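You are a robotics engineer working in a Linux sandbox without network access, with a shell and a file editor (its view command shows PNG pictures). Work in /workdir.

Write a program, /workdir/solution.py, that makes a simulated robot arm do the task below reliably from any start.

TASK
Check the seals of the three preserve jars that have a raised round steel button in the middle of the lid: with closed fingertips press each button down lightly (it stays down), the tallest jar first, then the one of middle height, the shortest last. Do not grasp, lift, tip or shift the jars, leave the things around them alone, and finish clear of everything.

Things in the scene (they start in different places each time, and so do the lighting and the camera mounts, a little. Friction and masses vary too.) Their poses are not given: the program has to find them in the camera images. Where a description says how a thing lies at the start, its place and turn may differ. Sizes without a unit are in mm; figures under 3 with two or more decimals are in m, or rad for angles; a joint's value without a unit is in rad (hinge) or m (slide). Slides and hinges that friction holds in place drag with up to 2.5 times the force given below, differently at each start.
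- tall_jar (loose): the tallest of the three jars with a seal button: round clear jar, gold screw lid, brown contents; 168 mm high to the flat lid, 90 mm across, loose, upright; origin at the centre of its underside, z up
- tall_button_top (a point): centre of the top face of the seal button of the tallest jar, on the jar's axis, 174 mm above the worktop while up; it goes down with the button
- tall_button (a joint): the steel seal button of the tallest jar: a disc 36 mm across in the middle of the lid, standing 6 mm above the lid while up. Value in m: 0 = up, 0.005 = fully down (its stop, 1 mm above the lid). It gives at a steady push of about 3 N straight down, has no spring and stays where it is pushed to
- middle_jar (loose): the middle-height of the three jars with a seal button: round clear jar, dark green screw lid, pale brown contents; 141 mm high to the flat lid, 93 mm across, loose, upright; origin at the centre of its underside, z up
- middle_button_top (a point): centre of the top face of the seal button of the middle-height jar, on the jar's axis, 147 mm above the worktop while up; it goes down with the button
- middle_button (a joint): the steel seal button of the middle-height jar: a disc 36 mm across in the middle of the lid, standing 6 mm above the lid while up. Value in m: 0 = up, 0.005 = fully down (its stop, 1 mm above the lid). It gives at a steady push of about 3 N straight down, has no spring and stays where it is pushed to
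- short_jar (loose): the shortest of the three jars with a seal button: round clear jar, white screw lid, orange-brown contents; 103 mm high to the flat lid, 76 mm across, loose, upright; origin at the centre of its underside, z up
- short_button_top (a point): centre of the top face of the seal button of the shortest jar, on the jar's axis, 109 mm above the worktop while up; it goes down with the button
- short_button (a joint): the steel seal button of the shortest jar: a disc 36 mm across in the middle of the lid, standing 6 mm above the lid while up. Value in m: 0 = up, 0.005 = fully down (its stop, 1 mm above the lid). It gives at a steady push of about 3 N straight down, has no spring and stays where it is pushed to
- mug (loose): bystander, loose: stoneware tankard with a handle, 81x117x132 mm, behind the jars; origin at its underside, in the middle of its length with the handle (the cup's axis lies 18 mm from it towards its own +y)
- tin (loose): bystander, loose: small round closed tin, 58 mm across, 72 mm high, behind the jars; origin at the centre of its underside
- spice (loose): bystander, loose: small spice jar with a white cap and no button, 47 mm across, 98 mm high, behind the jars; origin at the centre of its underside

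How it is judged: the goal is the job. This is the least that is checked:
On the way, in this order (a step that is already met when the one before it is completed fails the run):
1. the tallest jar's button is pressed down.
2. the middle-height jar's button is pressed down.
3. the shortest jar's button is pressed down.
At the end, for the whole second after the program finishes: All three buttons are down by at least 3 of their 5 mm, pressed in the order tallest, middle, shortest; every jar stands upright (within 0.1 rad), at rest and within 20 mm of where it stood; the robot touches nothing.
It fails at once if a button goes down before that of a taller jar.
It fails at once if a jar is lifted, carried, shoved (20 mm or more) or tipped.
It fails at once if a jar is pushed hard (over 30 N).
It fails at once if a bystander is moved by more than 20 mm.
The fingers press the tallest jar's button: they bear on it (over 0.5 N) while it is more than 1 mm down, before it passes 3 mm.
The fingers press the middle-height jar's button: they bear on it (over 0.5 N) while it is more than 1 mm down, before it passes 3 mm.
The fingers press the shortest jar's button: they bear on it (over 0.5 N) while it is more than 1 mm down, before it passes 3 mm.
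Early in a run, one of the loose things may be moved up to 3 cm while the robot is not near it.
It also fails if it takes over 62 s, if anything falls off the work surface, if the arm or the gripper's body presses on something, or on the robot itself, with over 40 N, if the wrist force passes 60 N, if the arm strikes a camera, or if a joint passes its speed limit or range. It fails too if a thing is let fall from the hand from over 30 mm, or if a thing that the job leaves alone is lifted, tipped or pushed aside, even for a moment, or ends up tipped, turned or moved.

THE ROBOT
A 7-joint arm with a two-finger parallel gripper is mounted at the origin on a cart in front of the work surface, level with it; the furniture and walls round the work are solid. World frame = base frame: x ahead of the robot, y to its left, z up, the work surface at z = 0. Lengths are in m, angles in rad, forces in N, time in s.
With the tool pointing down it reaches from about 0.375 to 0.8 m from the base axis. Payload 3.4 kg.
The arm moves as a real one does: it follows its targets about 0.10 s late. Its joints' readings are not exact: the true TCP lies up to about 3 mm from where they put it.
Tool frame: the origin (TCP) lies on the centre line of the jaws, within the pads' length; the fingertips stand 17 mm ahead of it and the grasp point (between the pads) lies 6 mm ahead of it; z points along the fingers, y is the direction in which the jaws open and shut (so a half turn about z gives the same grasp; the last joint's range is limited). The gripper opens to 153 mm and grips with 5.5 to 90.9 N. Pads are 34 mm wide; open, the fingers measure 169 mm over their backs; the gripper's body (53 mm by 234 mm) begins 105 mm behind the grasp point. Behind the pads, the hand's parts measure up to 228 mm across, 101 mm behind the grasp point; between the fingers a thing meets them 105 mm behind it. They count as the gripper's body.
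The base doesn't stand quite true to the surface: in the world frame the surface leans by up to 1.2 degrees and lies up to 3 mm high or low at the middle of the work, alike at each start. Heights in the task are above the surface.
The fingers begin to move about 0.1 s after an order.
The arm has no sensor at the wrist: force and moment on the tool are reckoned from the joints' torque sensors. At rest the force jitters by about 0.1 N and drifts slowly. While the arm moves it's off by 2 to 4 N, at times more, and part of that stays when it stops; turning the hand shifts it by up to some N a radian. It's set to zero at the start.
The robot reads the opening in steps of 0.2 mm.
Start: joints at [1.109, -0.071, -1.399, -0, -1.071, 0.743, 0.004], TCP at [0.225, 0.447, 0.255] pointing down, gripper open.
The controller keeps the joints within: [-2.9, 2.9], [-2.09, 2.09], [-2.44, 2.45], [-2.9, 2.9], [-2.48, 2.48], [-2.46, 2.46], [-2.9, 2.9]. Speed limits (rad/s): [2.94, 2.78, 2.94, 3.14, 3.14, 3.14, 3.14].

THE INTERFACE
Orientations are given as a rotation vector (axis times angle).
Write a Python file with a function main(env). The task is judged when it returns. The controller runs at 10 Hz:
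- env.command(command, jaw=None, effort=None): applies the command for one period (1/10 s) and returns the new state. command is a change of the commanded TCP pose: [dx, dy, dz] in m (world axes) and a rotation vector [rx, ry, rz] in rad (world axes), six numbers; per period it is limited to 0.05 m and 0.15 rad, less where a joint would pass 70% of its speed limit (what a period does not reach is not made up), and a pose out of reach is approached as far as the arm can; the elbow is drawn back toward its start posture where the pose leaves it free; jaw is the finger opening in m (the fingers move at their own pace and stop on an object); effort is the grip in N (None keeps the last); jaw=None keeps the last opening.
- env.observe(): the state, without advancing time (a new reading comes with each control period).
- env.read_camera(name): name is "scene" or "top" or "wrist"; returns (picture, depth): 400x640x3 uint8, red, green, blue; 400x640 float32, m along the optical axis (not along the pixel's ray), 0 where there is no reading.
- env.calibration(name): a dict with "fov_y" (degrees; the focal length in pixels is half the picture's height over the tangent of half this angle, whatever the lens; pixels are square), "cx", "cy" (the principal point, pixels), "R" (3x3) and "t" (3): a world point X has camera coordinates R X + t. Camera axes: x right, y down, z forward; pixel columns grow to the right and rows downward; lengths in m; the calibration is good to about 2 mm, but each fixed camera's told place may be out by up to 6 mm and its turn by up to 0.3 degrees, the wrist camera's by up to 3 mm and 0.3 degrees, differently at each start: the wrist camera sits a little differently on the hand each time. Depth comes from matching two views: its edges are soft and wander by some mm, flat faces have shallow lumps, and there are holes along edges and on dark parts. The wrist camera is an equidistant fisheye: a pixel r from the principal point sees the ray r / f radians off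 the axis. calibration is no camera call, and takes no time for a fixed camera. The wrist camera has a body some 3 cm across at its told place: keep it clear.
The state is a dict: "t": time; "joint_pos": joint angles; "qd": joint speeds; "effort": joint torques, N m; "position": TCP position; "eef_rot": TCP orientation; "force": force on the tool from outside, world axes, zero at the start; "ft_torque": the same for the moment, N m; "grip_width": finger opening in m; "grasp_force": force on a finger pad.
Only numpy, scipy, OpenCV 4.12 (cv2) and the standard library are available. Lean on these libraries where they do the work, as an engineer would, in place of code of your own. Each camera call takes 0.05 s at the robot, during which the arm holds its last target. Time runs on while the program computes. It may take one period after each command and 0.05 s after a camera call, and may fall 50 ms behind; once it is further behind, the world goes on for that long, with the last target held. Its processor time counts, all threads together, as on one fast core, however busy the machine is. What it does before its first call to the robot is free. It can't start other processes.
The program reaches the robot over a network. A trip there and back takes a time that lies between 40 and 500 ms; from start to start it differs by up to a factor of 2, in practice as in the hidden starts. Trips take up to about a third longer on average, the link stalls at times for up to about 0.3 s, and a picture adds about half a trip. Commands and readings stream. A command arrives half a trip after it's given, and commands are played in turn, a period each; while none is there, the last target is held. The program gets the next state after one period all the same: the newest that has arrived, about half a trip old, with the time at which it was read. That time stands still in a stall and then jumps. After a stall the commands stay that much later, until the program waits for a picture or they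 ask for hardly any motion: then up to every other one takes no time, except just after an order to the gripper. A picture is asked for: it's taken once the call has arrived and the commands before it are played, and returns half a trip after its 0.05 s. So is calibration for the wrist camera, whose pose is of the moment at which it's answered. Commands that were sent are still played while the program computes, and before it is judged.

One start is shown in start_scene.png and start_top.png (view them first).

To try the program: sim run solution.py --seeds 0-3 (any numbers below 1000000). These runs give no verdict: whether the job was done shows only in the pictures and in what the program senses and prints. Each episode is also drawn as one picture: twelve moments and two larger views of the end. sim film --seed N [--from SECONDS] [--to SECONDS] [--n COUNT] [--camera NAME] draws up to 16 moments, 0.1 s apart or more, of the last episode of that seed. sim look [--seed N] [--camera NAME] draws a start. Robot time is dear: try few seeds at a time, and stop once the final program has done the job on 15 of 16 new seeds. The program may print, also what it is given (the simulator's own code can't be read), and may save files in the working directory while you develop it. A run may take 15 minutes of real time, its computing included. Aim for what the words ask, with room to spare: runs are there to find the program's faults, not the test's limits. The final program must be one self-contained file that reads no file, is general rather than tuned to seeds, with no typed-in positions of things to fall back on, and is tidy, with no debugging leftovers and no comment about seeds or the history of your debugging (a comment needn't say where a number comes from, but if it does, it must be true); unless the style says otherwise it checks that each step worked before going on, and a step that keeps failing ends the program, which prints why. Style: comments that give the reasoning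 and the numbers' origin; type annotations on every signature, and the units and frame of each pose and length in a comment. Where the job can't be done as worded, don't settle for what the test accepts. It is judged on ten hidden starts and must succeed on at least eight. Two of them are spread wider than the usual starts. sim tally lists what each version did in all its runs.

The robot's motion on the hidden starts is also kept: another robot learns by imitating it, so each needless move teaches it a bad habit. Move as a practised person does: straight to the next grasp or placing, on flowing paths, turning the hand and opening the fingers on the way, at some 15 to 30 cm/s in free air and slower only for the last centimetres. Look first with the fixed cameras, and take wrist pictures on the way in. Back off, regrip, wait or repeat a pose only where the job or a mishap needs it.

View /workdir/start_scene.png

View /workdir/start_top.png

```bash
cd /workdir; ls -la; sim --help; sim run --help; sim look --help; sim film --help; python3 -c "import matplotlib; print(1)"; nproc
```

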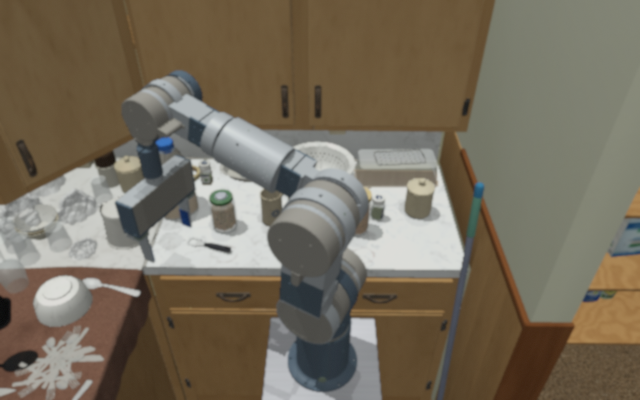

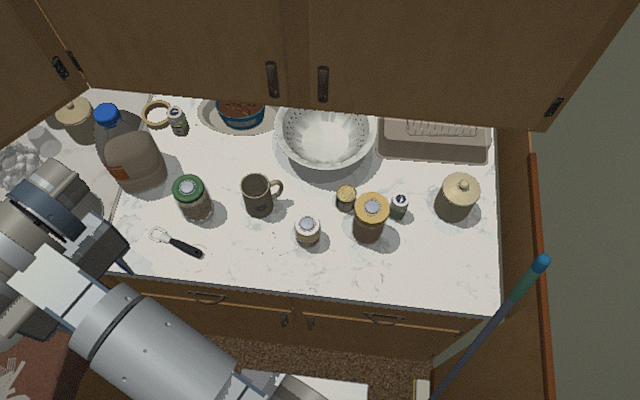

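```text
total 716
drwxr-xr-x  3 agent agent   4096 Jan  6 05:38 .
drwxr-xr-x 23 root  root    4096 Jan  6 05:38 ..
drwxr-xr-x  2 agent agent   4096 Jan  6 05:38 pics
-rw-r--r--  1 agent agent 262798 Jan  1  1970 start_scene.png
-rw-r--r--  1 agent agent 453901 Jan  1  1970 start_top.png
usage: sim [-h] {run,look,film,tally} ...

positional arguments:
  {run,look,film,tally}

options:
  -h, --help            show this help message and exit
usage: sim run [-h] [--seeds SEEDS] [--film] program

positional arguments:
  program

options:
  -h, --help     show this help message and exit
  --seeds SEEDS
  --film
usage: sim look [-h] [--seed SEED] [--camera CAMERA]

options:
  -h, --help       show this help message and exit
  --seed SEED
  --camera CAMERA
usage: sim film [-h] [--seed SEED] [--from START] [--to STOP] [--n N]
                [--camera CAMERA]

options:
  -h, --help       show this help message and exit
  --seed SEED
  --from START
  --to STOP
  --n N
  --camera CAMERA
4
Traceback (most recent call last):
  File "<string>", line 1, in <module>
    import matplotlib; print(1)
    ^^^^^^^^^^^^^^^^^
ModuleNotFoundError: No module named 'matplotlib'
```

```bash
cd /workdir; cat > cap.py <<'E'
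import numpy as np, pickle, time, os
def main(env):
    s=env.observe(); print(s)
    d={}
    for n in ("top","scene","wrist"):
        t=time.time()
        d[n]=(env.read_camera(n), env.calibration(n)); print(n, env.observe()['t'], d[n][1])
    d['s']=s
    k=len([f for f in os.listdir('.') if f.startswith('cap_')])
    pickle.dump(d,open(f'cap_{os.getpid()}_{int(time.time()*1000)%100000}.pkl','wb'))
E
sim run cap.py --seeds 0-1; ls . pics; for s in 2 3 4 5; do sim look --seed $s --camera top; done
```

```text
seed 0: ran (1.92 s)
  peaks (forces smoothed over 0.04 s; joint_speed as a share of its limit): {'wrist_N': 0.03, 'joint_speed': 0.0}
  printed:
    {'t': 0.0, 'joint_pos': array([ 1.10868236e+00, -7.04998594e-02, -1.39948603e+00,  8.64681150e-05,
           -1.07124233e+00,  7.42744660e-01,  3.73784339e-03]), 'qd': array([-0.00265666, -0.00106353, -0.00191489,  0.00045758,  0.0006264 ,
            0.00341685,  0.00055853]), 'effort': array([-1.87981762e-01, -3.61116140e+01,  4.12156058e+01, -1.38213992e+00,
            3.38244015e+00, -5.28154013e-02,  1.19319759e-02]), 'position': array([0.22436453, 0.44637408, 0.25485271]), 'eef_rot': array([ 1.64807588e+00, -2.67316400e+00,  1.03252704e-03]), 'force': array([0., 0., 0.]), 'ft_torque': array([-0.00439928, -0.00284562, -0.00661722]), 'grasp_force': 0.0, 'grip_width': 0.1529}
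    top 0.1333 {'fov_y': 43.43162564467663, 'cx': 315.848019900215, 'cy': 203.1785202351416, 'R': array([[ 0.09327831, -0.99553483,  0.01447594],
           [-0.90316287, -0.09072474, -0.41960202],
           [ 0.41904175,  0.02606564, -0.90759275]]), 't': array([-0.02695122,  0.56632818,  1.18494522])}
    scene 0.2667 {'fov_y': 42.427605594251126, 'cx': 321.9816872392568, 'cy': 201.05297734033965, 'R': array([[-0.01626415, -0.99979416, -0.01212906],
           [-0.64451434,  0.01975723, -0.76433691],
           [ 0.76441922, -0.00461394, -0.64470301]]), 't': array([0.00698871, 0.43398563, 1.44414151])}
    wrist 0.5917 {'fov_y': 65.70646984690485, 'cx': 317.5605352883466, 'cy': 199.25240652364496, 'R': array([[ 8.93916922e-01, -4.48232481e-01,  4.23797361e-04],
           [-4.38549268e-01, -8.74409293e-01,  2.07564275e-01],
           [-9.26664774e-02, -1.85731074e-01, -9.78221290e-01]]), 't': array([-0.00224639,  0.46161973,  0.55305925])}
seed 1: ran (1.92 s)
  peaks (forces smoothed over 0.04 s; joint_speed as a share of its limit): {'wrist_N': 0.03, 'joint_speed': 0.0}
  printed:
    {'t': 0.0, 'joint_pos': array([ 1.10870654e+00, -7.04776971e-02, -1.39951976e+00,  6.23967658e-05,
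           -1.07123549e+00,  7.42808625e-01,  3.69004431e-03]), 'qd': array([-2.27060837e-03, -8.30859190e-05,  3.12196846e-03,  2.74147654e-03,
            9.57793588e-04,  1.41291987e-03,  1.31488415e-03]), 'effort': array([-1.86237312e-01, -3.60986337e+01,  4.12218459e+01, -1.36668824e+00,
            3.39400289e+00, -4.78300305e-02,  1.17287383e-02]), 'position': array([0.2243491 , 0.44634484, 0.25482499]), 'eef_rot': array([ 1.64812043e+00, -2.67303820e+00,  1.15732809e-03]), 'force': array([0., 0., 0.]), 'ft_torque': array([ 0.00652994, -0.0149402 ,  0.00442021]), 'grasp_force': 0.0, 'grip_width': 0.1529}
    top 0.1333 {'fov_y': 43.43162564467663, 'cx': 315.848019900215, 'cy': 203.1785202351416, 'R': array([[ 5.74979395e-02, -9.98345186e-01,  9.36577375e-04],
           [-9.15654086e-01, -5.31092822e-02, -3.98443220e-01],
           [ 3.97833612e-01,  2.20520833e-02, -9.17192522e-01]]), 't': array([-0.01927144,  0.53645587,  1.19425396])}
    scene 0.3 {'fov_y': 42.427605594251126, 'cx': 321.9816872392568, 'cy': 201.05297734033965, 'R': array([[ 0.01080015, -0.9999113 ,  0.00779371],
           [-0.63884503, -0.0128959 , -0.76922736],
           [ 0.76925964,  0.0033288 , -0.63892764]]), 't': array([0.02235625, 0.45735654, 1.42975703])}
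    wrist 0.5833 {'fov_y': 65.70646984690485, 'cx': 317.5605352883466, 'cy': 199.25240652364496, 'R': array([[ 8.93917022e-01, -4.48232281e-01,  4.23855721e-04],
           [-4.38549057e-01, -8.74409332e-01,  2.07564558e-01],
           [-9.26665118e-02, -1.85731373e-01, -9.78221230e-01]]), 't': array([-0.00224691,  0.46161932,  0.55306003])}
2 run
.:
cap.py
cap_862_28690.pkl
cap_863_28698.pkl
pics
start_scene.png
start_top.png

pics:
picture: /workdir/pics/look_1.png
picture: /workdir/pics/look_2.png
picture: /workdir/pics/look_3.png
picture: /workdir/pics/look_4.png
```

```bash
cd /workdir; mv cap_862* c0.pkl; mv cap_863* c1.pkl; python3 -c "
import cv2,numpy as np,pickle
ims=[cv2.imread(f'pics/look_{i}.png') for i in (1,2,3,4)]
print(ims[0].shape)
cv2.imwrite('m.png',np.vstack([np.hstack(ims[:2]),np.hstack(ims[2:])]))
d=pickle.load(open('c0.pkl','rb'))
rows=[]
for n in ('top','scene','wrist'):
    (im,dp),c=d[n]
    v=dp[dp>0]; lo,hi=np.percentile(v,[2,90])
    dc=cv2.applyColorMap((np.clip((dp-lo)/(hi-lo),0,1)*255).astype('u1'),cv2.COLORMAP_JET); dc[dp==0]=0
    rows.append(np.hstack([im[...,::-1],dc]))
cv2.imwrite('m2.png',np.vstack(rows))
"
```

View /workdir/m.png

View /workdir/m2.png

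```text
(400, 640, 3)
```

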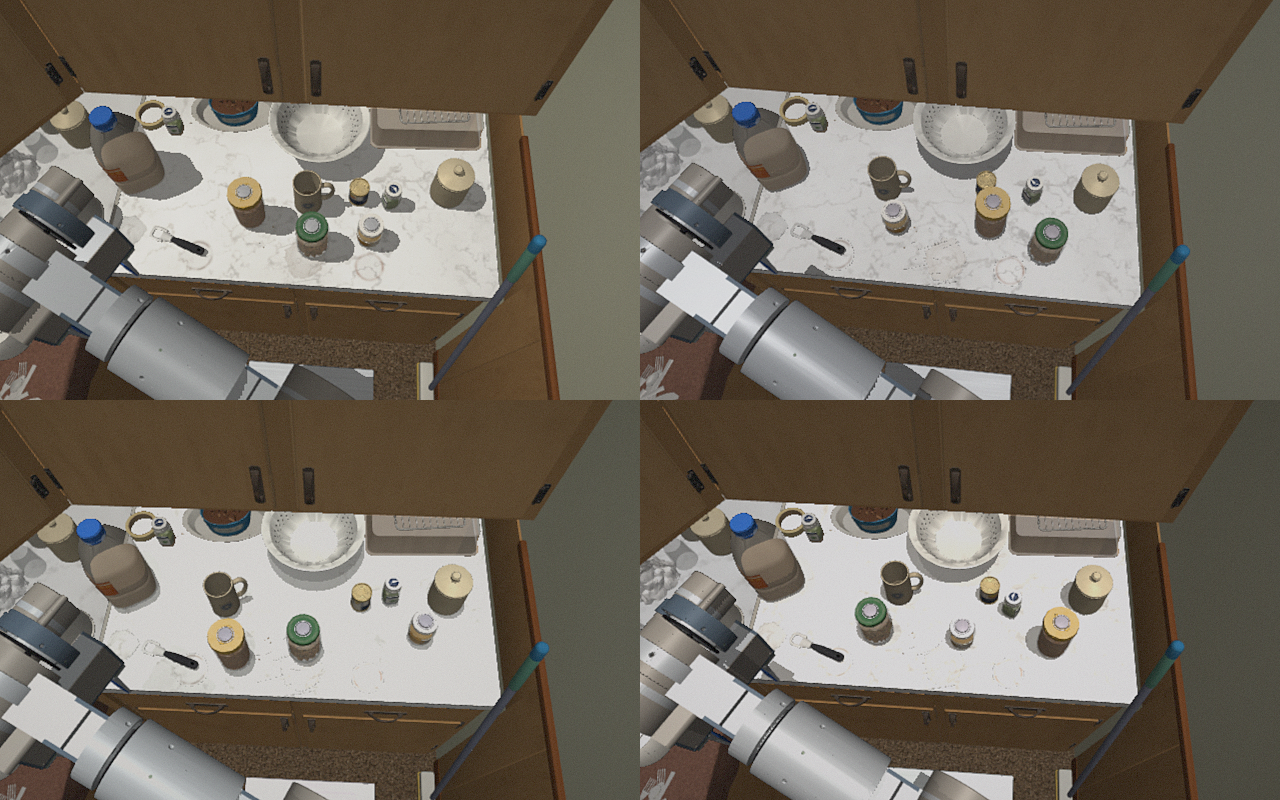

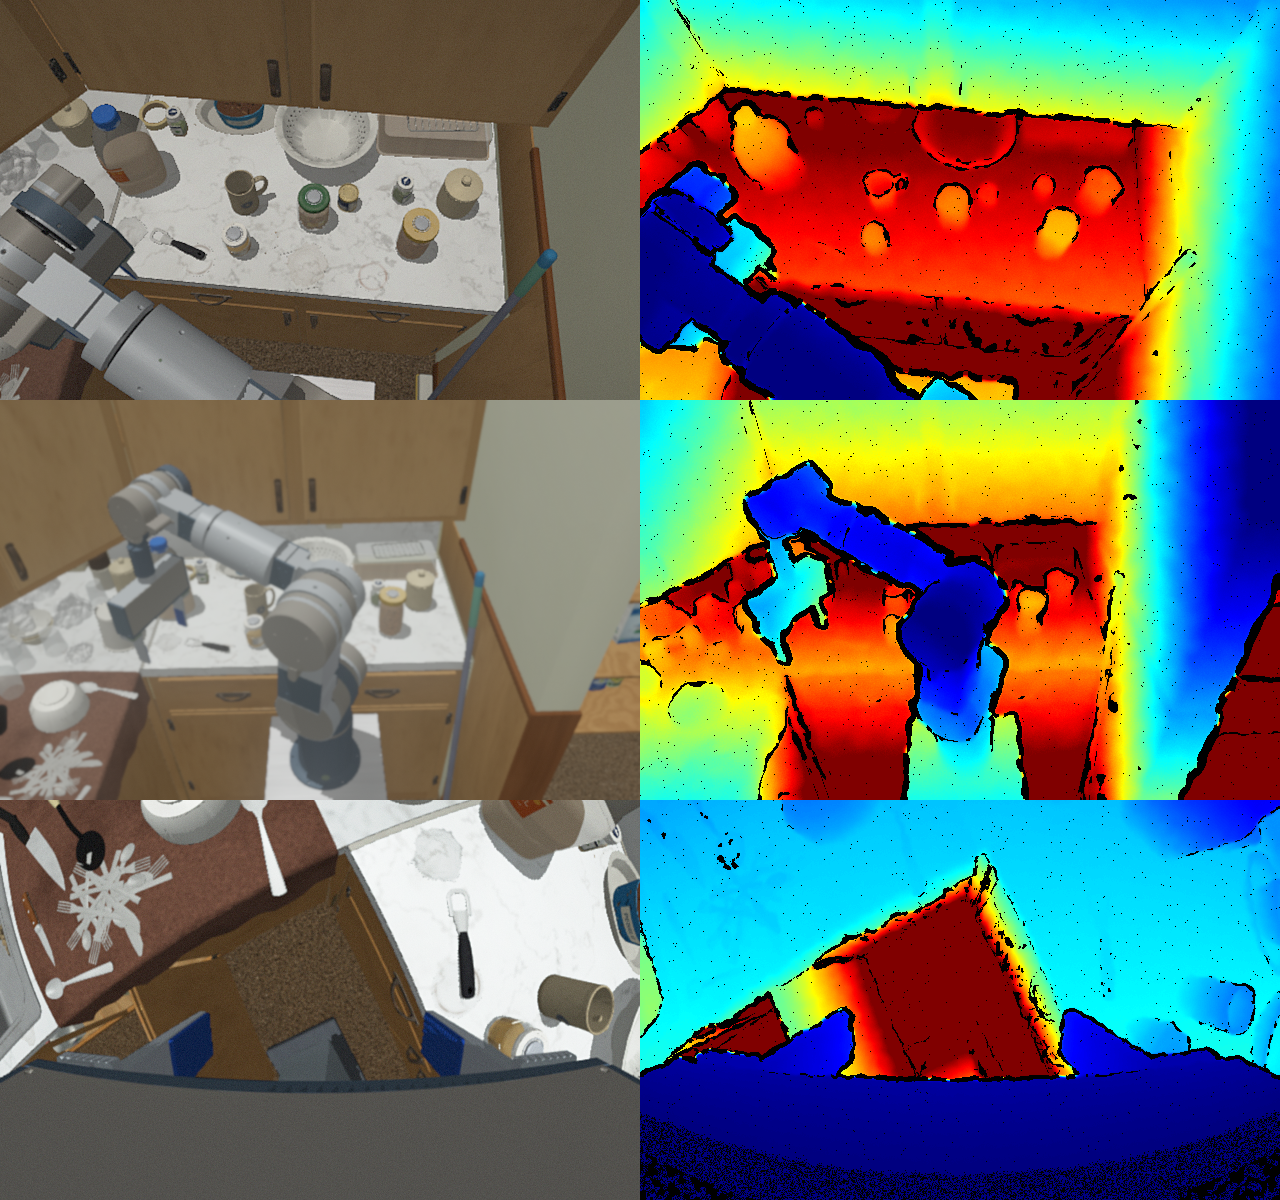

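```bash
cd /workdir; cat > u.py <<'E'
import numpy as np,cv2,pickle
def cloud(dp,c,fish=False):
    f=200/np.tan(np.radians(c['fov_y'])/2)
    v,u=np.mgrid[:400,:640]; x=(u-c['cx'])/f; y=(v-c['cy'])/f
    if fish:
        r=np.hypot(x,y)+1e-9; k=np.tan(r)/r; x=x*k;y=y*k
    P=np.stack([x*dp,y*dp,dp],-1)
    W=(P-c['t'])@c['R']; W[dp==0]=np.nan
    return W
E
python3 -c "
from u import *
from scipy.spatial.transform import Rotation as Ro
d=pickle.load(open('c0.pkl','rb'))
for n in ('top','scene','wrist'):
    c=d[n][1]; print(n,-c['R'].T@c['t'])
s=d['s']; R=Ro.from_rotvec(s['eef_rot']).as_matrix(); print(R)
c=d['wrist'][1]; print(R.T@(-c['R'].T@c['t']-s['position'])); print(R.T@c['R'].T)
H=np.full((700,900),-1.)
C=np.zeros((700,900,3),'u1')
for n in ('scene','top','wrist'):
    (im,dp),c=d[n]; W=cloud(dp,c,n=='wrist'); ok=np.isfinite(W[...,0]); P=W[ok]; col=im[ok]
    o=np.argsort(P[:,2]);P=P[o];col=col[o]
    i=((1.2-P[:,0])/.002).astype(int); j=((1.0-P[:,1])/.002).astype(int); k=(i>=0)&(i<700)&(j>=0)&(j<900)
    np.maximum.at(H,(i[k],j[k]),P[k,2])
im=cv2.applyColorMap((np.clip(H/.7,0,1)*255).astype('u1'),cv2.COLORMAP_JET); im[H<-.05]=0
for x in np.arange(0,1.2,.1): cv2.line(im,(0,int((1.2-x)/.002)),(900,int((1.2-x)/.002)),(90,90,90)); cv2.putText(im,'%.1f'%x,(0,int((1.2-x)/.002)),0,.4,(255,255,255))
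for y in np.arange(-.7,1,.1): cv2.line(im,(int((1-y)/.002),0),(int((1-y)/.002),700),(90,90,90)); cv2.putText(im,'%.1f'%y,(int((1-y)/.002),12),0,.4,(255,255,255))
cv2.imwrite('m.png',im)
(im,dp),c=d['top'];W=cloud(dp,c)
for p in [(200,50),(300,105),(400,110),(500,115),(400,20),(30,100),(105,115),(545,258),(465,180),(421,222),(313,197),(236,236),(300,270),(470,280),(150,260),(380,190)]: print(p,W[p[1],p[0]])
z=W[150:290,200:500,2]
a=cv2.applyColorMap((np.clip(np.nan_to_num(z)/.19,0,1)*255).astype('u1'),cv2.COLORMAP_JET)
cv2.imwrite('m2.png',cv2.resize(np.vstack([im[150:290,200:500,::-1],a]),None,fx=4,fy=4,interpolation=0))
np.set_printoptions(linewidth=250); print(np.nan_to_num(W[204:244:2,401:443:2,2]*1000).round().astype(int))
"
```

View /workdir/m.png

View /workdir/m2.png

```text
top [ 0.01745902 -0.00633726  1.31347028]
scene [-0.82410589  0.0050761   1.26283838]
wrist [0.25570113 0.50535796 0.44519952]
[[-4.49164977e-01 -8.93448570e-01 -6.90607614e-04]
 [-8.93447770e-01  4.49165501e-01 -1.19829043e-03]
 [ 1.38080799e-03  7.87917391e-05 -9.99999044e-01]]
[-0.06651149 -0.00148912 -0.19043895]
[[-1.04327804e-03  9.78506611e-01  2.06212814e-01]
 [-9.99999329e-01 -9.16917306e-04 -7.08334707e-04]
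 [-5.04030096e-04 -2.06213414e-01  9.78506910e-01]]
(200, 50) [0.71130437 0.2858363  0.50629731]
(300, 105) [nan nan nan]
(400, 110) [ 0.70669043 -0.14816196  0.36668204]
(500, 115) [ 0.71245532 -0.37332423  0.3722439 ]
(400, 20) [ 0.71021873 -0.10394987  0.6316007 ]
(30, 100) [0.62013617 0.66176673 0.40688594]
(105, 115) [0.67446083 0.55491473 0.2885673 ]
(545, 258) [ 0.39504847 -0.46205427  0.32864962]
(465, 180) [ 0.66167097 -0.35642624  0.14762898]
(421, 222) [ 0.52127709 -0.23762115  0.16785281]
(313, 197) [0.57135377 0.03598622 0.1499044 ]
(236, 236) [0.46288426 0.2239118  0.1039419 ]
(300, 270) [nan nan nan]
(470, 280) [ 0.43598069 -0.40308862  0.0054341 ]
(150, 260) [ 0.41163187  0.46850962 -0.00922913]
(380, 190) [ 0.68668394 -0.15166264 -0.00350829]
[[  6   8   5   6   6   0   2   4  10  12  12   9   9   4   0  -2  -4  10  23  35  45]
 [ -1  -1   2   2   4  16  18   0   0   0   0   0   0  18   6   2   3   3  22  26  36]
 [  0   4   0   8  27  50  80   0   0   0   0   0   0   0  39  17   3   7   8  15  29]
 [ -7   4   8   0   0   0 143 149 154 155 145   0   0   0   0   0  32  12  12  16  19]
 [  0   0  23   0 139 158 165 170 170 165 165 165 159 161 147   0  86  47  14  11  16]
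 [ -1   8   0 124 162 168 166 169 168 172 168 168 168 171 165 158 131   0  43  14  11]
 [ -4  24   0   0 164 166 167 170 170 170 174 167 171 166 171 168 156 126   0   0  10]
 [ -5   0   0 158 168 171 170 173 172 167 172 172 177 172 170 168 165 149   0   0  13]
 [ 11   0   0 158 170 170 168 169 175 172 173 169 171 174 171 167 166 155   0   0  22]
 [ 20   0   0 165 169 171 173 174 170 173 168 176 171 178 168 165 163 161 139   0  26]
 [ 47   0 147 166 173 170 174 168 173 169 173 176 173 173 173 171 165 160 128  69  20]
 [  0 127 156 166 168 171 169 170 173 168 174 170 172 174 173 168 166 156 117  54  17]
 [  0 143 166 170 171 170 169 169 172 169 172 173 169 171 169 170 173 151 106  42  13]
 [118 151 165 175 168 167 169 166 166 174 171 171 172 168 167 165 167 148  99  35   6]
 [127 149 161 166 170 172 174   0 164 170 170 162 163 165 165 165 164 149   0  23   4]
 [123 147 159 166 168 164 171 176 170 168 170 167 168 165 167 163 163 136   0  18   8]
 [118 133 149 160 155 163 169 168 169 169 166 169 168 163 165 163 155 121   0  11   5]
 [112 130 140 149 151 162 162 161 164 163 168 164 163 164 163 159   0   0  27   8  -1]
 [113 120 127 142 145 151 154 157 166 164 162 162 163 158 155 129   0  30  10  -3  -3]
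 [ 97 106 120 124 132 140 143 145 154 159 160 162 164 153 127  79  37  12   3   3  -6]]
```

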